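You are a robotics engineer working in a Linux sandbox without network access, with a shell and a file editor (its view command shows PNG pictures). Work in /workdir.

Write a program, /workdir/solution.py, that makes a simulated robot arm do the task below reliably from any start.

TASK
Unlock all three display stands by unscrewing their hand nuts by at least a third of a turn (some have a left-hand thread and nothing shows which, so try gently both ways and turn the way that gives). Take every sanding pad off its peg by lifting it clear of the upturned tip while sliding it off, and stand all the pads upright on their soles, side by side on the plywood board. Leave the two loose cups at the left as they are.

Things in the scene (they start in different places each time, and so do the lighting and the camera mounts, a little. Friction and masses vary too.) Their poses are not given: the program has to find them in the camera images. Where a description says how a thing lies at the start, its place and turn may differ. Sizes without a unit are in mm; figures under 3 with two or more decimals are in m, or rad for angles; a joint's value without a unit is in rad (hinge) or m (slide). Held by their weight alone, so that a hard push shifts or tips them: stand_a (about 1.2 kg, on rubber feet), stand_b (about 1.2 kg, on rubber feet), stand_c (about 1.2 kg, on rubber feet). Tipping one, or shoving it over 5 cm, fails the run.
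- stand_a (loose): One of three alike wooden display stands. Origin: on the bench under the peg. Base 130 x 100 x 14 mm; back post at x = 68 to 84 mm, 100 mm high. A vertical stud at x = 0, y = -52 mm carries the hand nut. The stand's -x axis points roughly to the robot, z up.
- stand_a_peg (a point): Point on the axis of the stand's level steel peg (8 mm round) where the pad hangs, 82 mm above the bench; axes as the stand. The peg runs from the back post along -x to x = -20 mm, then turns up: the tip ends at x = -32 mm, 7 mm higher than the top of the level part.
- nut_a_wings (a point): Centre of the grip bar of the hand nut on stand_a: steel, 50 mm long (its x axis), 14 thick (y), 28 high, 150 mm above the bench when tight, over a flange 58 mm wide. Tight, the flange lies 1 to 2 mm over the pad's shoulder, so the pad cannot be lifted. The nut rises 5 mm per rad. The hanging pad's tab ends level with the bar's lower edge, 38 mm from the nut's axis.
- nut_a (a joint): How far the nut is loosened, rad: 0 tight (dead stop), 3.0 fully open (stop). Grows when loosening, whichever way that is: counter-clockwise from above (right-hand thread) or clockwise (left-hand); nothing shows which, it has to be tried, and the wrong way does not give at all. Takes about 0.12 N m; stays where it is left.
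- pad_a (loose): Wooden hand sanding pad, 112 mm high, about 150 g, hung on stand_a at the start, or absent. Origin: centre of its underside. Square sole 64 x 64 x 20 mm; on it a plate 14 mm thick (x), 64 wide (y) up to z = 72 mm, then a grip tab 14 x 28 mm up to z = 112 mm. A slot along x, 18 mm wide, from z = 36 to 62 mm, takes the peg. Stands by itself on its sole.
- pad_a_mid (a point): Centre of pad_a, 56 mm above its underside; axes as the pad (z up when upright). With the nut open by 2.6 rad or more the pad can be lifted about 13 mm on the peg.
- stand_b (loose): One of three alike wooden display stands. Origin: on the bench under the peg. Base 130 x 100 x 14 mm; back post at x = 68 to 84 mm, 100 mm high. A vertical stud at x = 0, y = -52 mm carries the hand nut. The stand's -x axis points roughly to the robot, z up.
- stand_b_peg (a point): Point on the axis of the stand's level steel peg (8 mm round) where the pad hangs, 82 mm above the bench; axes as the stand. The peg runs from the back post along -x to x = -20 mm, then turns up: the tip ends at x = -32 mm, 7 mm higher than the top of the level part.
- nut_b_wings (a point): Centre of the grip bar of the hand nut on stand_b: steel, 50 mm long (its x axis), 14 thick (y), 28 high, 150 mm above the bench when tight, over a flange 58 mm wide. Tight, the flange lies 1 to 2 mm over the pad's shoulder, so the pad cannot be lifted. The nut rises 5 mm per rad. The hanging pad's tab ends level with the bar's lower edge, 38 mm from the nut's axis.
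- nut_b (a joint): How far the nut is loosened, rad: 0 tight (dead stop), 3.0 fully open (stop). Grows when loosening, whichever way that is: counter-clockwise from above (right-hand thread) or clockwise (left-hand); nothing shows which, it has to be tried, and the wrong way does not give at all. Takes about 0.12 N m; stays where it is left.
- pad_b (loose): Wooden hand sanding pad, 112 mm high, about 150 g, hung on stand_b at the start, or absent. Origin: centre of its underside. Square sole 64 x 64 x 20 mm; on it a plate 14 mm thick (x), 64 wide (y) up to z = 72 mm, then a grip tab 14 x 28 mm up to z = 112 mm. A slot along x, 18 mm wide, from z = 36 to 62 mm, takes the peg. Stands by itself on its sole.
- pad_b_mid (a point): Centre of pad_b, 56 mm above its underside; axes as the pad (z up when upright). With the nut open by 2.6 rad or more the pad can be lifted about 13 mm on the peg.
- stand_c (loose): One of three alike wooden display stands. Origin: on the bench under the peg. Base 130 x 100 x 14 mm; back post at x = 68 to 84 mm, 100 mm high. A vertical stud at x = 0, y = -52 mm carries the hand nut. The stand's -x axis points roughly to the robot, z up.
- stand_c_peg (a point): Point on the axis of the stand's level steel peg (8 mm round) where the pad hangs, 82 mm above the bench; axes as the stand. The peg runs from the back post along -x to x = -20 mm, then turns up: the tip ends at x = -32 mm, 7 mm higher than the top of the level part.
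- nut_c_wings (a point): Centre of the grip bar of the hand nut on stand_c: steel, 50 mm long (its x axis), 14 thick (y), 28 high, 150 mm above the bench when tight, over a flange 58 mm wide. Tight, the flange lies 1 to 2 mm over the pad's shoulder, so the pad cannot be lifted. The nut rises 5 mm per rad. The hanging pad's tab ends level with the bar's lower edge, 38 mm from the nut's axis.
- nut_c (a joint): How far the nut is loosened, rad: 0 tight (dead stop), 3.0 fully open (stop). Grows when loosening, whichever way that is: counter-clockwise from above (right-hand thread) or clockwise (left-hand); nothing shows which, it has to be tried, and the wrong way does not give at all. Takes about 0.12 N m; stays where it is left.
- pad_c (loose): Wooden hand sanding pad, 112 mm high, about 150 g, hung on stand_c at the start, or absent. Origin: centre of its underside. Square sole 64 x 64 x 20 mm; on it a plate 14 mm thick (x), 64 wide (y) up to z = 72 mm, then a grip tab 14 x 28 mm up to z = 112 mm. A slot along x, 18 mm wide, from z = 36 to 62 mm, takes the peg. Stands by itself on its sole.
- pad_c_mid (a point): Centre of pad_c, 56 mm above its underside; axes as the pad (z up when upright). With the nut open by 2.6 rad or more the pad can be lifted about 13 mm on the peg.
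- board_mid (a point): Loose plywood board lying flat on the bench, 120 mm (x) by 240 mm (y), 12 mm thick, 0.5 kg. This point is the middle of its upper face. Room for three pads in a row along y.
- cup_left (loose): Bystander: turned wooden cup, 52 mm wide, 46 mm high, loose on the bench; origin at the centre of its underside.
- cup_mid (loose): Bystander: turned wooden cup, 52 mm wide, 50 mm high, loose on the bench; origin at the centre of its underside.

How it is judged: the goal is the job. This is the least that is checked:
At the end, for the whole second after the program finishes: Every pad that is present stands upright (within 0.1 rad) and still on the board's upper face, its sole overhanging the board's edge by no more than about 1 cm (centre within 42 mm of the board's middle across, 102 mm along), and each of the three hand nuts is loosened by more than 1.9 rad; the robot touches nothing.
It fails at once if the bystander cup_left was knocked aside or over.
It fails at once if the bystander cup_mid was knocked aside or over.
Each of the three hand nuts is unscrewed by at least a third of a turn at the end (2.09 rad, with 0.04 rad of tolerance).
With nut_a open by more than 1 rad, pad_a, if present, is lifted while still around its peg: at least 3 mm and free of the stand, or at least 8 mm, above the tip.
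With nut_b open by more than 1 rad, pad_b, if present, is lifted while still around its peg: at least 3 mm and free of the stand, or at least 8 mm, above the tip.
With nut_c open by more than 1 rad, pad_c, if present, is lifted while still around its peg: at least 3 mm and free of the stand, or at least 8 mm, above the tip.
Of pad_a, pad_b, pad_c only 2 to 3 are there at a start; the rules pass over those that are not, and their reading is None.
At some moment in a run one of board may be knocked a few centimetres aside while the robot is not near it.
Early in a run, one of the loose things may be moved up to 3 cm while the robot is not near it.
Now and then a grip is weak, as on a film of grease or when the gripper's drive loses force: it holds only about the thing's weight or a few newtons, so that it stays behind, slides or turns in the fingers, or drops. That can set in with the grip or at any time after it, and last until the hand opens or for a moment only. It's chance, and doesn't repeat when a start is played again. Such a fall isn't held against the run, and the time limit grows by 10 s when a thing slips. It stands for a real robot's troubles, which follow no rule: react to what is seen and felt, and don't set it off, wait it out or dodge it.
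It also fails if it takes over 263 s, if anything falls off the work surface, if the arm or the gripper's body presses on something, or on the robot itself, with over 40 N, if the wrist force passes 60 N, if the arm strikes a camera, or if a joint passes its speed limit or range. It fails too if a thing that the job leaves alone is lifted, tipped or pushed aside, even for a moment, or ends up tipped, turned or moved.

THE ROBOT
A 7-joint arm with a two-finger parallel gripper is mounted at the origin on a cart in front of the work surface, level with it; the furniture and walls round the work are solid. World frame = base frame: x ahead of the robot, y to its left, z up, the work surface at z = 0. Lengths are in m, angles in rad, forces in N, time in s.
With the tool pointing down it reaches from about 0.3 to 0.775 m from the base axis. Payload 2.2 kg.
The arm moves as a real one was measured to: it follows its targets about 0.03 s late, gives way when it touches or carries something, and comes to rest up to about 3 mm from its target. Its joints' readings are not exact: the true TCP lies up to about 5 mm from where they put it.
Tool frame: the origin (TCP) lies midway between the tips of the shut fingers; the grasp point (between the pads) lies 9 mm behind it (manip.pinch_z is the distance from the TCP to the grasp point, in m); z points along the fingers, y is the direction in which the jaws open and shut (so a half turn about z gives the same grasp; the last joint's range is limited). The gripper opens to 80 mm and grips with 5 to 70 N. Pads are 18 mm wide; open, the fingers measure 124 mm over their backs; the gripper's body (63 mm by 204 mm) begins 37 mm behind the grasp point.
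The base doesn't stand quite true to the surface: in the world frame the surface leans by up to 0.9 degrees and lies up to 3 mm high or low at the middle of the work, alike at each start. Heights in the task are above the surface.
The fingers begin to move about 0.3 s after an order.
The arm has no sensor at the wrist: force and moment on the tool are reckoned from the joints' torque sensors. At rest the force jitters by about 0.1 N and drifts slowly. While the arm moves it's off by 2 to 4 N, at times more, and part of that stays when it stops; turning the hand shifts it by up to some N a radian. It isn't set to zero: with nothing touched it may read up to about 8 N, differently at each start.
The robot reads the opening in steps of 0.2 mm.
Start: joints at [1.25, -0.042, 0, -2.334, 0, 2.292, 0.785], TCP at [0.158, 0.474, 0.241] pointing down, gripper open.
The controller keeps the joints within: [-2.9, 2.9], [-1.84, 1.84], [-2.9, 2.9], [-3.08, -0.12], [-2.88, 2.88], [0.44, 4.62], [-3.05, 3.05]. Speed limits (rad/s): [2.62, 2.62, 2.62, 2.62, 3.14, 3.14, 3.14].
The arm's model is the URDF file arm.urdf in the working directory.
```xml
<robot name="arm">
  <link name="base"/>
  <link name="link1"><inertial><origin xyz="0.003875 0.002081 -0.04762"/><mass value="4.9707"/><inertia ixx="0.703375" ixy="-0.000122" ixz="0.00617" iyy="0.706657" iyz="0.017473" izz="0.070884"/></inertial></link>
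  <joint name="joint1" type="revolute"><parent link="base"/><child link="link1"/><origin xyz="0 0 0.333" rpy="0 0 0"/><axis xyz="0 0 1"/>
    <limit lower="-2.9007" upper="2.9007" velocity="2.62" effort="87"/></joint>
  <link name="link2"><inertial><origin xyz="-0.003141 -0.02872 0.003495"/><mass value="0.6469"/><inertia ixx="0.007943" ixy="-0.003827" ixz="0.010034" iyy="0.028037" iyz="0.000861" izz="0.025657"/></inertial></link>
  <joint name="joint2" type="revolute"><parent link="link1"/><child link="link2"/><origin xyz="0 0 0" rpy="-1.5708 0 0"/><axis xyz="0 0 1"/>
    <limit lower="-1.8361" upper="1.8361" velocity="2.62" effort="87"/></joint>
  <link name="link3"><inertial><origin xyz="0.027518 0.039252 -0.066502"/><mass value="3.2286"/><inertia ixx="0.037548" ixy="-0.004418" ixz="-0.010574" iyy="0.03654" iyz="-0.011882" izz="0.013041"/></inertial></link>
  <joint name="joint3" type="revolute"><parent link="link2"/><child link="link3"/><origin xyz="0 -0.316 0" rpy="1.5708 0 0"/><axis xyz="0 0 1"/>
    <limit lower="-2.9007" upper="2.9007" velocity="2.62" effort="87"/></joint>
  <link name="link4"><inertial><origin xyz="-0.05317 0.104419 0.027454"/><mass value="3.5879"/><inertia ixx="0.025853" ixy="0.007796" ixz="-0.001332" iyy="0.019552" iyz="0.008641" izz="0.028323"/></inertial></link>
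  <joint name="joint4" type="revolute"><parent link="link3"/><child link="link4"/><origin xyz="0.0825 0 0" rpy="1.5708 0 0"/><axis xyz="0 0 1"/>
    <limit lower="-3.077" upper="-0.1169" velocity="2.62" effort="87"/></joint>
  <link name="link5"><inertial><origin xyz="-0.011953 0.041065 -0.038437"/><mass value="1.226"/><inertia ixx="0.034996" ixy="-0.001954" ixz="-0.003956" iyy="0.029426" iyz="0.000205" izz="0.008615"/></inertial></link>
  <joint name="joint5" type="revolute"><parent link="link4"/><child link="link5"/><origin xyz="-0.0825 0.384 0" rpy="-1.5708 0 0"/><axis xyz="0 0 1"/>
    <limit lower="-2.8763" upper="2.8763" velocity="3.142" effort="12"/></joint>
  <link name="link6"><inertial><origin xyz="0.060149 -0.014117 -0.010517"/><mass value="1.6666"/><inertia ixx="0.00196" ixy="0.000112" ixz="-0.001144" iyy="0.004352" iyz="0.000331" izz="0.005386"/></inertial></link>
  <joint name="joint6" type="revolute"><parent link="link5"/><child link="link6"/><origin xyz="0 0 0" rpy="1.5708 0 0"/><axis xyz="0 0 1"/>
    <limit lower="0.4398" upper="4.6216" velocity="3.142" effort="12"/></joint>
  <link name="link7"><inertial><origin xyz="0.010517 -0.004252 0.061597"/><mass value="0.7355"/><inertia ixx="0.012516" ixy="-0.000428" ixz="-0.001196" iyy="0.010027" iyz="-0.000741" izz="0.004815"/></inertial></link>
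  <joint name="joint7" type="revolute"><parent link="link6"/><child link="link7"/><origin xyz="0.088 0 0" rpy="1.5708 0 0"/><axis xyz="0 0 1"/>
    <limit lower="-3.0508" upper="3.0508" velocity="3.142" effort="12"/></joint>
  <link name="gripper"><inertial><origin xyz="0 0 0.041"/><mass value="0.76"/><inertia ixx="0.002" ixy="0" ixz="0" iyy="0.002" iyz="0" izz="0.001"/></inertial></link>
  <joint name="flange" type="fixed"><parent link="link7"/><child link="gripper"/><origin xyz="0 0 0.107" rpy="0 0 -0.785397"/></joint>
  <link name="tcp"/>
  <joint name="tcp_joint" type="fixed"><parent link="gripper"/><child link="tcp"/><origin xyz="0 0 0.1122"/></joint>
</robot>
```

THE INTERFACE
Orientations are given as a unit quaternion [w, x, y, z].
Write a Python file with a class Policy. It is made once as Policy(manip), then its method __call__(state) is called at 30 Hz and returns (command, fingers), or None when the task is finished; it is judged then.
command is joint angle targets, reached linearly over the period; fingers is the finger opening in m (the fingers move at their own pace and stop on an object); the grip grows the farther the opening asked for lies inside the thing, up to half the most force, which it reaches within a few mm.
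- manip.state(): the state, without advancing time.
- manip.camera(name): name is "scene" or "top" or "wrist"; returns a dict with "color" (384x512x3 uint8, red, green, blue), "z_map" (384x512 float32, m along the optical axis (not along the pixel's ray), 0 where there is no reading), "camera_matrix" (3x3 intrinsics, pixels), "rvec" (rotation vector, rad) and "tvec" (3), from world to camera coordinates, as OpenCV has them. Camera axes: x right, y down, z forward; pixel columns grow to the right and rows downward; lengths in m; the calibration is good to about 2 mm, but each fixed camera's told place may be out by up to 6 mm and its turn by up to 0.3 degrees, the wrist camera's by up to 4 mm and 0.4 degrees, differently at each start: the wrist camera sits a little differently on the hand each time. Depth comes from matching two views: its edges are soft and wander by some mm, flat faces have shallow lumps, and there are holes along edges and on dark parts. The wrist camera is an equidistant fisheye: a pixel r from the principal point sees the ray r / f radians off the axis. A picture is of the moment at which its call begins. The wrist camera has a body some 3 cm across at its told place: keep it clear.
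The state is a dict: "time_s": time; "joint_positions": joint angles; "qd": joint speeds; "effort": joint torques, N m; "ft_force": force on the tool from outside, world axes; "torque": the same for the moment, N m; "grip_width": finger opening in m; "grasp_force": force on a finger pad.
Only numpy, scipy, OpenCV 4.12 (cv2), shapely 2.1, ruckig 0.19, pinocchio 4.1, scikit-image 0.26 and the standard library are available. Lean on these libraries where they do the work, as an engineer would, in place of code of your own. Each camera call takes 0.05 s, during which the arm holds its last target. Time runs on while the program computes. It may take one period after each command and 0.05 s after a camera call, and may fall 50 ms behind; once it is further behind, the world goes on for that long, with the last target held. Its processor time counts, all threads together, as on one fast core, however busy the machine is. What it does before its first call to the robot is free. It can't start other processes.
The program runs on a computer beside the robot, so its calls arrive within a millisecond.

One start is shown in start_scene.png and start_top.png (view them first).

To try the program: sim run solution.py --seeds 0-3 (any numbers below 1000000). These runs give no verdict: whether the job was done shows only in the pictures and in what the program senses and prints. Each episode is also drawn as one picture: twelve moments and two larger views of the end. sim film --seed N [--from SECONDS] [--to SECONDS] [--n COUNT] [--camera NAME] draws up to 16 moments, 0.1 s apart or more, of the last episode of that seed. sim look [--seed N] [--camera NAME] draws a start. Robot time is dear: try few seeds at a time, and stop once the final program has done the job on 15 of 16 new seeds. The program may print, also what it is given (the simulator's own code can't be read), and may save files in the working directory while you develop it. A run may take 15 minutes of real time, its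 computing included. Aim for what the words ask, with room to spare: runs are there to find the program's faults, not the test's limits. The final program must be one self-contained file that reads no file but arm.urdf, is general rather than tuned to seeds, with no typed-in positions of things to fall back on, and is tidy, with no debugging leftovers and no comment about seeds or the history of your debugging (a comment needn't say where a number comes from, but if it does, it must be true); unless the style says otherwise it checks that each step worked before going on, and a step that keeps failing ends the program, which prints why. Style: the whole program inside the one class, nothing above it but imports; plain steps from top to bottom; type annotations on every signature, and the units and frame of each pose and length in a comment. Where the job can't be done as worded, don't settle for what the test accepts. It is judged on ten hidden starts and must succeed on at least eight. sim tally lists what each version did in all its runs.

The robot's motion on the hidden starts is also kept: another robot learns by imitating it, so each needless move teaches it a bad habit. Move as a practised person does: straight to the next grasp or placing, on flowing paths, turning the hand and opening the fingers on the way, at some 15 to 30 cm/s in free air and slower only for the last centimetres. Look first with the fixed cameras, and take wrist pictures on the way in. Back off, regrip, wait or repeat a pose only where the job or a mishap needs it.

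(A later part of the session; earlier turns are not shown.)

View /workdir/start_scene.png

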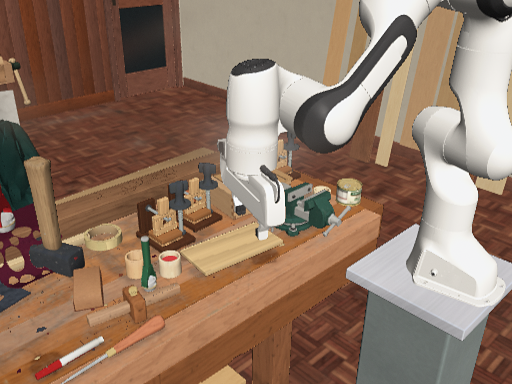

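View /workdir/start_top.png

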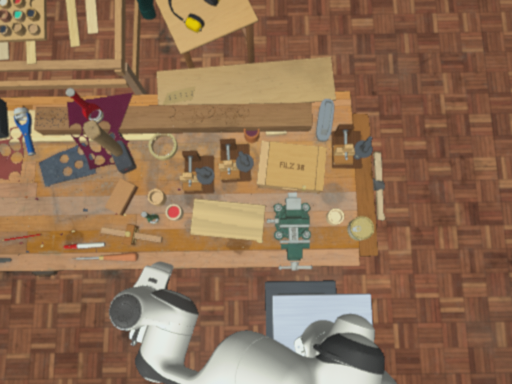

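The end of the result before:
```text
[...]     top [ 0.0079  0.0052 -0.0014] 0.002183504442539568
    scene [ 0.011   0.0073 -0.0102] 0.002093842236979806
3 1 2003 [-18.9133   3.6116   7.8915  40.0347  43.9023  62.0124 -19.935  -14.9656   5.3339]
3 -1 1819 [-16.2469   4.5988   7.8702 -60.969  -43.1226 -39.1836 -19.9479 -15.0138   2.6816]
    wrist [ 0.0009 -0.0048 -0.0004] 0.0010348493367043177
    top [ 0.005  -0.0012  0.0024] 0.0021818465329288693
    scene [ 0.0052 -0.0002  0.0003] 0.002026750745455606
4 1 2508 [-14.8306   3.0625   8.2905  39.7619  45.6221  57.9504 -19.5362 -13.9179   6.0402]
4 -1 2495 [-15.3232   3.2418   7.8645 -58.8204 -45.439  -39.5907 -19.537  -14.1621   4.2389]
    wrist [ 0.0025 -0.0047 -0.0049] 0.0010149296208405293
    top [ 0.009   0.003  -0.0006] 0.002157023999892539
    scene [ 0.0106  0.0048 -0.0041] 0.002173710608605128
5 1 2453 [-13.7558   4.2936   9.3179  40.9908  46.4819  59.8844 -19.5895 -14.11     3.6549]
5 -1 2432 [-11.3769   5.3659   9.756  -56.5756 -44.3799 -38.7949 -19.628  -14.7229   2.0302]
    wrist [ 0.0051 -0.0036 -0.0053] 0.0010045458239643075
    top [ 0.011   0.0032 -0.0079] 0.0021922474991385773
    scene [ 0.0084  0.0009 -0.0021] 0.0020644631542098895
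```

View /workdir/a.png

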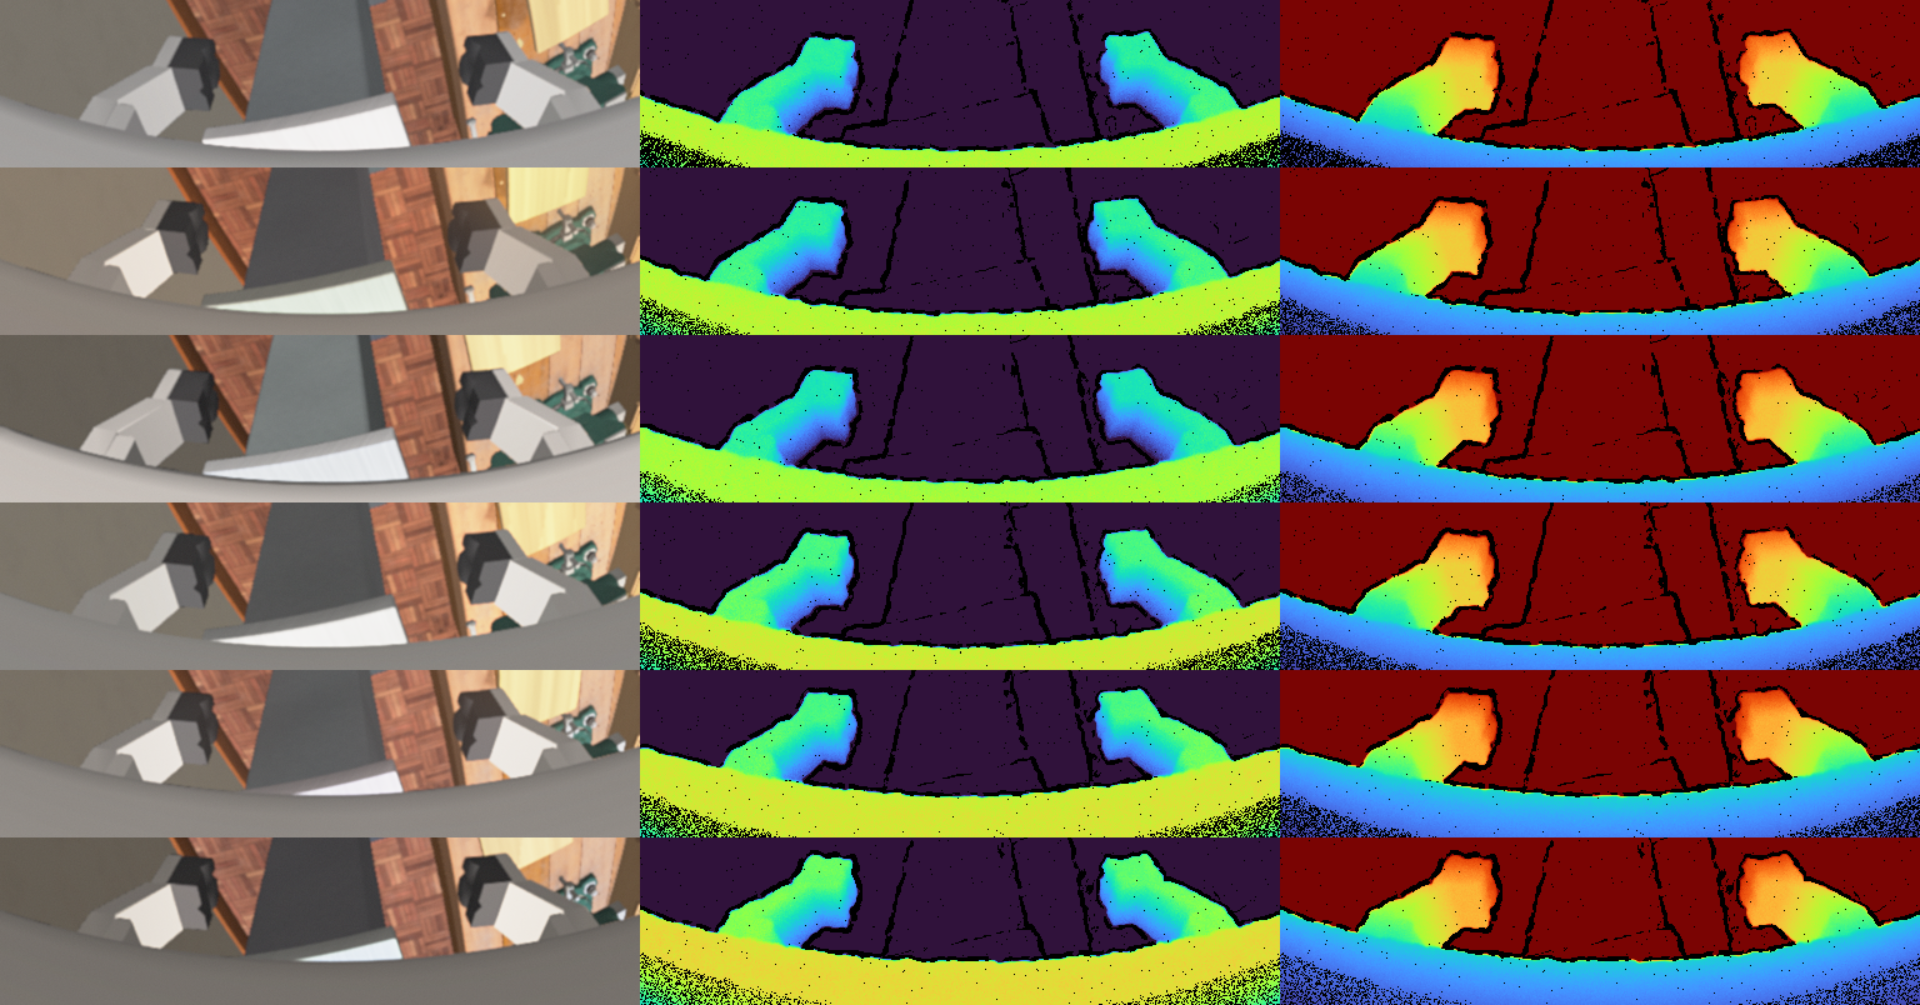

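```bash
cd /workdir; cat > a.py <<'E'
from u import *
rows=[]
def sc(a,b,col,ra,rb,k=6):
    im=np.full((int((rb[1]-rb[0])*k),int((ra[1]-ra[0])*k),3),(255,230,200),np.uint8)
    for g in range(-100,101,10):
        cv2.line(im,(int((g-ra[0])*k),0),(int((g-ra[0])*k),2000),(0,0,255) if g==0 else (200,200,200));cv2.line(im,(0,int((g-rb[0])*k)),(2000,int((g-rb[0])*k)),(0,0,255) if g==0 else (200,200,200))
    u=((a-ra[0])*k).astype(int);v=((b-rb[0])*k).astype(int);m=(u>=0)&(v>=0)&(u<im.shape[1])&(v<im.shape[0]);im[v[m],u[m]]=col[m]//2;return im
for i in range(6):
    d=pickle.load(open(f'd/s{i}.pkl','rb'));c=d['wrist'];T=fk(d['state']['joint_positions'])
    W=cloud(c,1);P=(W-T[:3,3])@T[:3,:3]*1000
    m=P[...,2]<15;Q=P[m];col=c['color'][m]
    if i in(0,2,5):rows.append(np.hstack([sc(Q[:,1],Q[:,2],col,(-80,80),(-60,15)),sc(Q[Q[:,1]>0,0],Q[Q[:,1]>0,2],col[Q[:,1]>0],(-25,35),(-60,15)),sc(Q[Q[:,1]<0,0],Q[Q[:,1]<0,2],col[Q[:,1]<0],(-25,35),(-60,15))]))
cv2.imwrite('a.png',np.vstack(rows))
E
python3 a.py
```

View /workdir/a.png

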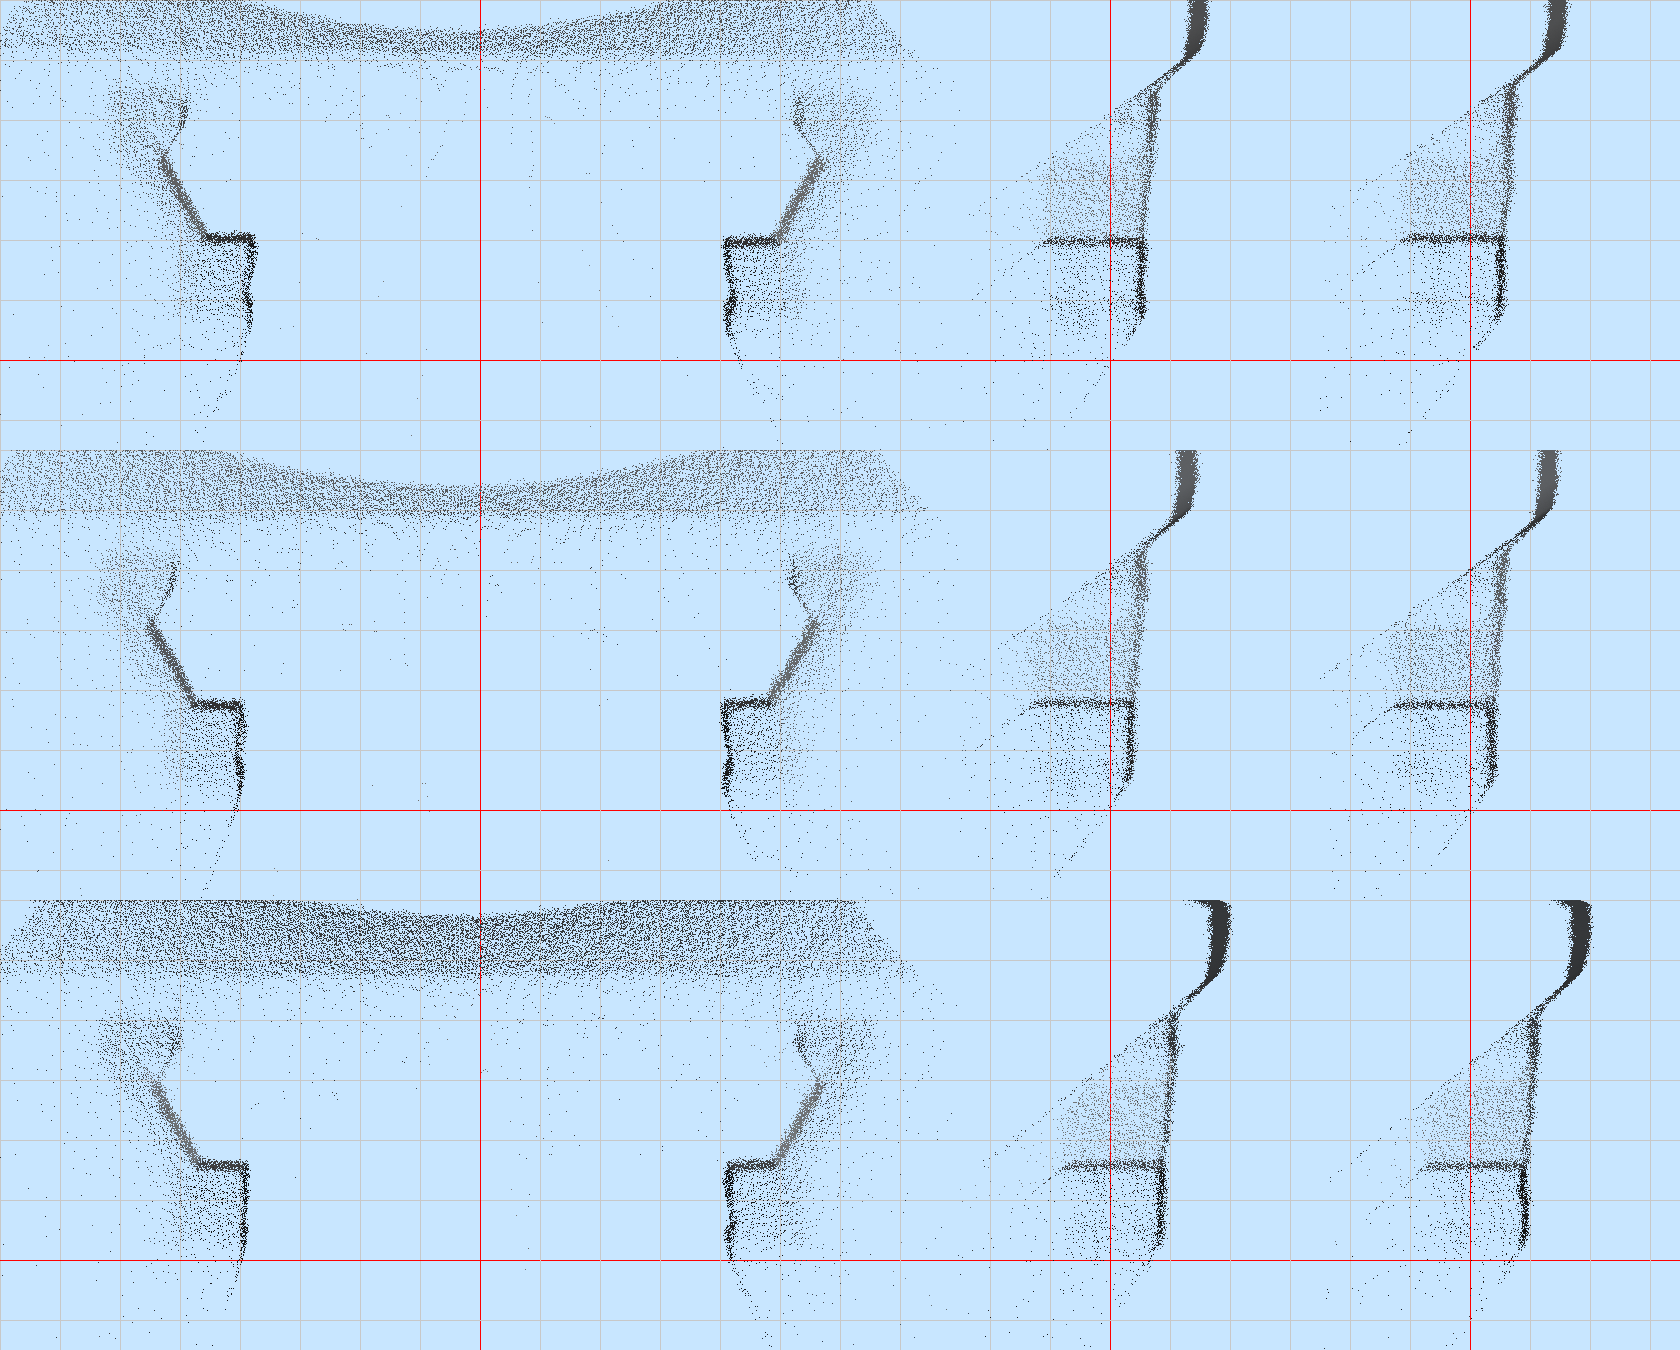

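```bash
cd /workdir; cat > probe2.py <<'E'
import numpy as np, pickle, cv2, pinocchio as pin
from scipy import ndimage
from scipy.spatial.transform import Rotation as Ro
class Policy:
    def __init__(s, manip):
        s.M=pin.buildModelFromUrdf('arm.urdf');s.D=s.M.createData();s.F=s.M.getFrameId('tcp')
        s.m=manip;s.g=s.run();s.log=[];s.pics=[]
    def ik(s,p):
        R=Ro.from_euler('ZYX',[p[3],0,np.pi]).as_matrix();q=s.q.copy()
        for _ in range(5):
            J=pin.computeFrameJacobian(s.M,s.D,q,s.F,pin.LOCAL_WORLD_ALIGNED);pin.framesForwardKinematics(s.M,s.D,q);T=s.D.oMf[s.F]
            J[:,2]=0;q+=np.linalg.pinv(J)@np.r_[p[:3]-T.translation,pin.log3(R@T.rotation.T)]
        s.q=q;return q
    def go(s,p,T):
        a=s.p.copy();n=int(T*30)
        for i in range(1,n+1):
            t=i/n;s.p=a+(np.array(p)-a)*(10*t**3-15*t**4+6*t**5);yield s.ik(s.p),.04
    def pic(s): s.pics.append((s.m.state(),s.m.camera('wrist')))
    def run(s):
        s.q=np.array([1.25,-0.042,0,-2.334,0,2.292,0.785]);s.p=np.array([.158,.474,.241,1.25]);s.pic()
        c=s.m.camera('top');K=c['camera_matrix'];z=c['z_map'];v,u=np.mgrid[:384,:512]
        W=(np.dstack([(u-K[0,2])/K[0,0]*z,(v-K[1,2])/K[0,0]*z,z])-c['tvec'])@cv2.Rodrigues(c['rvec'])[0]
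        m=(W[...,2]>.135)&(W[...,2]<.19)&(W[...,0]>.45)&(np.hypot(W[...,0],W[...,1])<.76)
        L,n=ndimage.label(m);N=sorted([W[L==i].mean(0) for i in range(1,n+1) if (L==i).sum()>50],key=lambda p:-p[1]);print(N)
        for p in N:
            y=np.arctan2(p[1],p[0])+.785
            yield from s.go([p[0],p[1],.25,y],2.5);s.pic()
            yield from s.go([p[0],p[1],.2,y],.6);yield from s.go(s.p,.6);s.pic()
        yield from s.go([.38,.28,.25,1.57],2.5);s.pic();s.pics.append((s.m.state(),s.m.camera('top')))
        pickle.dump((s.log,s.pics),open('d/p2.pkl','wb'))
    def __call__(s,st):
        r=next(s.g,None)
        if r:s.log.append((st,s.p.copy(),r[0].copy()))
        return r
E
sim run probe2.py --seeds 1
cat > a.py <<'E'
from u import *
log,pics=pickle.load(open('d/p2.pkl','rb'))
for k in range(4,len(log),6):
    st=log[k][0];_,p,q=log[k-1];print(round(st['time_s'],2),p,(fk(st['joint_positions'])[:3,3]-p[:3])*1000,(st['joint_positions']-q)[6].round(4),st['ft_force'].round(1),st['torque'].round(2),st['effort'][6].round(3))
ims=[np.vstack([c['color'][...,::-1],hcol(cloud(c,i<7)[...,2])]) for i,(s,c) in enumerate(pics[1:])]
cv2.imwrite('a.png',np.vstack([np.hstack(ims[:4]),np.hstack(ims[4:])]))
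for s,c in pics[:-1]:
    T=fk(s['joint_positions']);R,p=pose(c);print(T[:3,:3].T@(p-T[:3,3]))
E
python3 a.py
```

View /workdir/a.png

```text
seed 1: ran (11.6 s)
  peaks (forces smoothed over 0.04 s; joint_speed as a share of its limit): {'wrist_N': 1.74, 'joint_speed': 0.27}
  printed:
    [array([0.53103649, 0.37480348, 0.14628096]), array([ 0.50040854, -0.1280995 ,  0.14415676])]
seed 1 drawn, picture: /workdir/pics/film_7_1.png
1 run
0.23 [0.1585 0.4739 0.241  1.2502] [-0.566  -0.4468 -0.4505] 0.0023 [-0.5 -3.  -0.9] [-0.13  0.06 -0.11] -0.202
0.43 [0.1652 0.4721 0.2412 1.2529] [-2.7183 -0.2115 -0.6138] 0.008 [-1.1 -1.3 -1. ] [-0.08  0.1  -0.04] -0.21
0.63 [0.1836 0.4672 0.2416 1.2603] [-4.2662 -0.4264 -0.2918] 0.0119 [ 0.1 -2.2 -0.6] [-0.1   0.07 -0.16] -0.341
0.83 [0.2156 0.4587 0.2424 1.2731] [-5.7007  0.197  -0.6988] 0.0159 [-0.3 -0.9 -1.1] [-0.1   0.11 -0.07] -0.256
1.03 [0.2596 0.447  0.2435 1.2908] [-6.7082  0.1446 -0.6709] 0.0179 [-0.4 -2.5  0.8] [-0.01  0.01 -0.12] -0.25
1.23 [0.3121 0.433  0.2447 1.3118] [-7.2732 -0.0617 -0.8063] 0.0181 [-0.4 -1.1  0. ] [-0.02  0.02 -0.05] -0.149
1.43 [0.3678 0.4182 0.2461 1.3341] [-7.1385 -0.3833 -0.951 ] 0.0164 [ 0.  -1.3 -0.6] [-0.08  0.03 -0.04] -0.157
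1.63 [0.4211 0.404  0.2473 1.3555] [-6.373  -0.7541 -1.1158] 0.0134 [ 0.9 -1.3 -0.4] [-0.08 -0.02 -0.13] -0.198
1.83 [0.4669 0.3919 0.2485 1.3739] [-5.0007 -1.0619 -1.2399] 0.01 [-1.1 -2.3 -1.1] [-0.14  0.05  0.01] -0.062
2.03 [0.501  0.3828 0.2493 1.3876] [-3.2345 -1.2287 -1.2366] 0.0066 [ 1.8 -0.8 -0. ] [-0.04 -0.07 -0.12] -0.215
2.23 [0.5217 0.3773 0.2498 1.3959] [-1.4293 -1.2418 -1.1223] 0.0038 [ 1.3 -2.1 -1.6] [-0.18  0.   -0.12] -0.225
2.43 [0.53   0.3751 0.25   1.3992] [-0.1812 -1.08   -0.9161] 0.002 [ 0.3 -0.4 -1.6] [-0.12  0.02 -0.01] -0.14
2.68 [0.531  0.3748 0.2499 1.3996] [-0.1807 -0.6382 -0.6899] 0.0018 [-0.  -0.3 -1.9] [-0.14  0.09  0.01] -0.116
2.88 [0.531  0.3748 0.2351 1.3996] [-0.6982 -1.0127  6.5438] 0.0018 [-0.5 -1.   0.7] [-0.11  0.06 -0.03] -0.123
3.08 [0.531  0.3748 0.2067 1.3996] [-0.3941 -0.8177 -0.0809] 0.0018 [ 0.  -1.1 -1.2] [-0.02  0.02 -0.03] -0.164
3.28 [0.531  0.3748 0.2    1.3996] [ 0.4984 -0.2454 -2.5913] 0.0018 [ 1.  -0.9 -0.8] [-0.07  0.01 -0.11] -0.191
3.48 [0.531  0.3748 0.2    1.3996] [ 0.3477 -0.327  -0.6069] 0.0018 [ 0.3 -0.7 -0.4] [-0.05  0.01 -0.05] -0.161
3.68 [0.531  0.3748 0.2    1.3996] [ 0.3104 -0.3494 -0.6587] 0.0018 [ 0.5 -0.7 -0.6] [-0.06  0.02 -0.05] -0.133
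3.93 [0.531  0.3748 0.2    1.3996] [ 0.3009 -0.3423 -0.6639] 0.0018 [ 0.3 -0.5 -0.6] [-0.06  0.03 -0.06] -0.149
4.13 [0.5308 0.3713 0.2004 1.3935] [ 0.9178  1.6341 -1.3948] 0.0 [ 0.6 -0.1 -1.3] [-0.04  0.03 -0.06] 0.078
4.33 [0.5298 0.355  0.202  1.3655] [ 1.714   3.8553 -1.5277] 0.0002 [-0.5  0.1 -1.2] [-0.02  0.04  0.03] 0.15
4.53 [0.5278 0.321  0.2054 1.307 ] [ 2.2786  6.0298 -1.5523] 0.001 [ 0.1 -1.2 -2.1] [-0.11  0.08 -0.08] 0.003
4.73 [0.5246 0.2693 0.2105 1.218 ] [ 2.9663  7.3855 -1.5708] 0.0019 [ 0.4 -0.7 -1.3] [-0.04  0.04 -0.07] -0.061
4.93 [0.5206 0.2035 0.217  1.1048] [ 2.9544  7.8524 -1.5057] 0.0033 [-0.9 -2.2 -1.4] [-0.1   0.09 -0.08] -0.083
5.13 [0.5161 0.1296 0.2244 0.9778] [ 2.4743  7.4644 -1.4824] 0.0056 [ 0.2 -1.7  0.2] [-0.01 -0.03 -0.11] -0.267
5.33 [0.5116 0.0552 0.2318 0.8497] [ 1.8544  6.8231 -1.4548] 0.0084 [-2.1 -2.  -0.5] [-0.05  0.08 -0.06] -0.349
5.53 [ 0.5075 -0.0124  0.2385  0.7334] [ 1.2601  5.1469 -1.8184] 0.0071 [-1.3 -2.2 -0.8] [-0.09  0.11 -0.09] -0.324
5.73 [ 0.5041 -0.0668  0.2439  0.6398] [ 0.0497  3.3449 -2.1146] 0.0051 [-3.3 -3.   0.6] [-0.07  0.05 -0.12] -0.329
5.93 [ 0.5019 -0.1039  0.2476  0.5761] [-0.9168  1.5911 -0.5916] 0.003 [-4.1 -2.4 -0.4] [-0.09  0.15 -0.05] -0.239
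6.13 [ 0.5007 -0.1229  0.2495  0.5433] [-0.7957  0.1199 -0.8696] 0.0017 [-3.8 -3.  -1.3] [-0.12  0.2  -0.13] -0.284
6.33 [ 0.5004 -0.128   0.25    0.5345] [-0.6287 -0.3642 -0.6052] 0.0016 [-5.4 -2.1 -1.1] [-0.07  0.23 -0.08] -0.202
6.58 [ 0.5004 -0.1281  0.2462  0.5344] [-0.6709  0.1532  2.3611] 0.0016 [-4.8 -2.1 -0.3] [-0.05  0.2  -0.08] -0.145
6.78 [ 0.5004 -0.1281  0.2198  0.5344] [-1.1216  0.2506  5.6938] 0.0016 [-3.3 -2.7  0.3] [-0.03  0.09 -0.15] -0.223
6.98 [ 0.5004 -0.1281  0.2006  0.5344] [-0.2564 -0.0076 -3.0998] 0.0016 [-1.6 -2.3 -1.8] [-0.02  0.03 -0.15] -0.218
7.18 [ 0.5004 -0.1281  0.2     0.5344] [ 0.4854 -0.2156 -0.7204] 0.0016 [-2.7 -3.2 -0.1] [-0.06  0.1  -0.19] -0.279
7.38 [ 0.5004 -0.1281  0.2     0.5344] [ 0.2061 -0.1267 -0.7501] 0.0016 [-2.6 -3.3 -0.2] [-0.05  0.08 -0.22] -0.268
7.58 [ 0.5004 -0.1281  0.2     0.5344] [ 0.2149 -0.1241 -0.7529] 0.0016 [-2.9 -3.4 -0.2] [-0.05  0.09 -0.21] -0.275
7.83 [ 0.5002 -0.1275  0.2001  0.5358] [ 0.386  -0.6428 -0.8228] 0.002 [-2.8 -3.5 -0.2] [-0.07  0.09 -0.22] -0.363
8.03 [ 0.4981 -0.1203  0.201   0.5543] [ 1.687  -3.2779 -1.9445] 0.0001 [-2.1 -4.7  0.2] [-0.14 -0.01 -0.28] -0.348
8.23 [ 0.4921 -0.1001  0.2034  0.6055] [ 2.5395 -4.3759 -1.6564] 0.0003 [-2.5 -2.5 -0.8] [-0.1   0.11 -0.11] -0.153
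8.43 [ 0.4818 -0.0651  0.2077  0.6943] [ 3.3274 -5.8657 -1.9327] -0.0007 [-2.6 -3.6 -2.4] [-0.21  0.23 -0.16] -0.184
8.63 [ 0.4676 -0.0169  0.2136  0.8166] [ 3.7324 -6.4595 -1.9974] -0.0015 [-2.5 -2.9  0. ] [-0.1   0.05 -0.09] -0.112
8.83 [0.4507 0.0404 0.2207 0.9621] [ 3.5333 -6.6795 -1.8685] -0.0025 [-2.1 -3.8 -0.2] [-0.12  0.07 -0.12] -0.099
9.03 [0.4327 0.1014 0.2281 1.1167] [ 2.8783 -6.2867 -1.8054] -0.0026 [ 0.1 -2.9 -1.4] [-0.14  0.08 -0.14] -0.155
9.23 [0.4155 0.1597 0.2353 1.2648] [ 1.4562 -5.6363 -2.2779] -0.0014 [ 0.8 -1.4 -1. ] [-0.11  0.05 -0.14] -0.163
9.43 [0.4007 0.2098 0.2414 1.3919] [-0.0236 -4.7217 -0.6797] 0.0004 [ 0.9 -2.4 -0.9] [-0.14  0.05 -0.18] -0.211
9.63 [0.3897 0.2472 0.246  1.4867] [-0.2935 -3.1043 -1.1344] 0.002 [ 0.6 -0.8  0.1] [ 0.03 -0.01 -0.07] -0.122
9.83 [0.383  0.2698 0.2487 1.5441] [-0.5293 -1.5062 -0.7093] 0.003 [-0.  -1.1 -0.2] [-0.03  0.03 -0.04] -0.144
10.03 [0.3803 0.2789 0.2499 1.5672] [-0.5673 -0.5451 -0.6492] 0.0029 [ 0.3 -1.3 -1.5] [-0.14  0.04 -0.07] -0.178
Traceback (most recent call last):
  File "/workdir/a.py", line 6, in <module>
    cv2.imwrite('a.png',np.vstack([np.hstack(ims[:4]),np.hstack(ims[4:])]))
                        ~~~~~~~~~^^^^^^^^^^^^^^^^^^^^^^^^^^^^^^^^^^^^^^^^^
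ValueError: all the input array dimensions except for the concatenation axis must match exactly, but along dimension 1, the array at index 0 has size 2048 and the array at index 1 has size 1024
```

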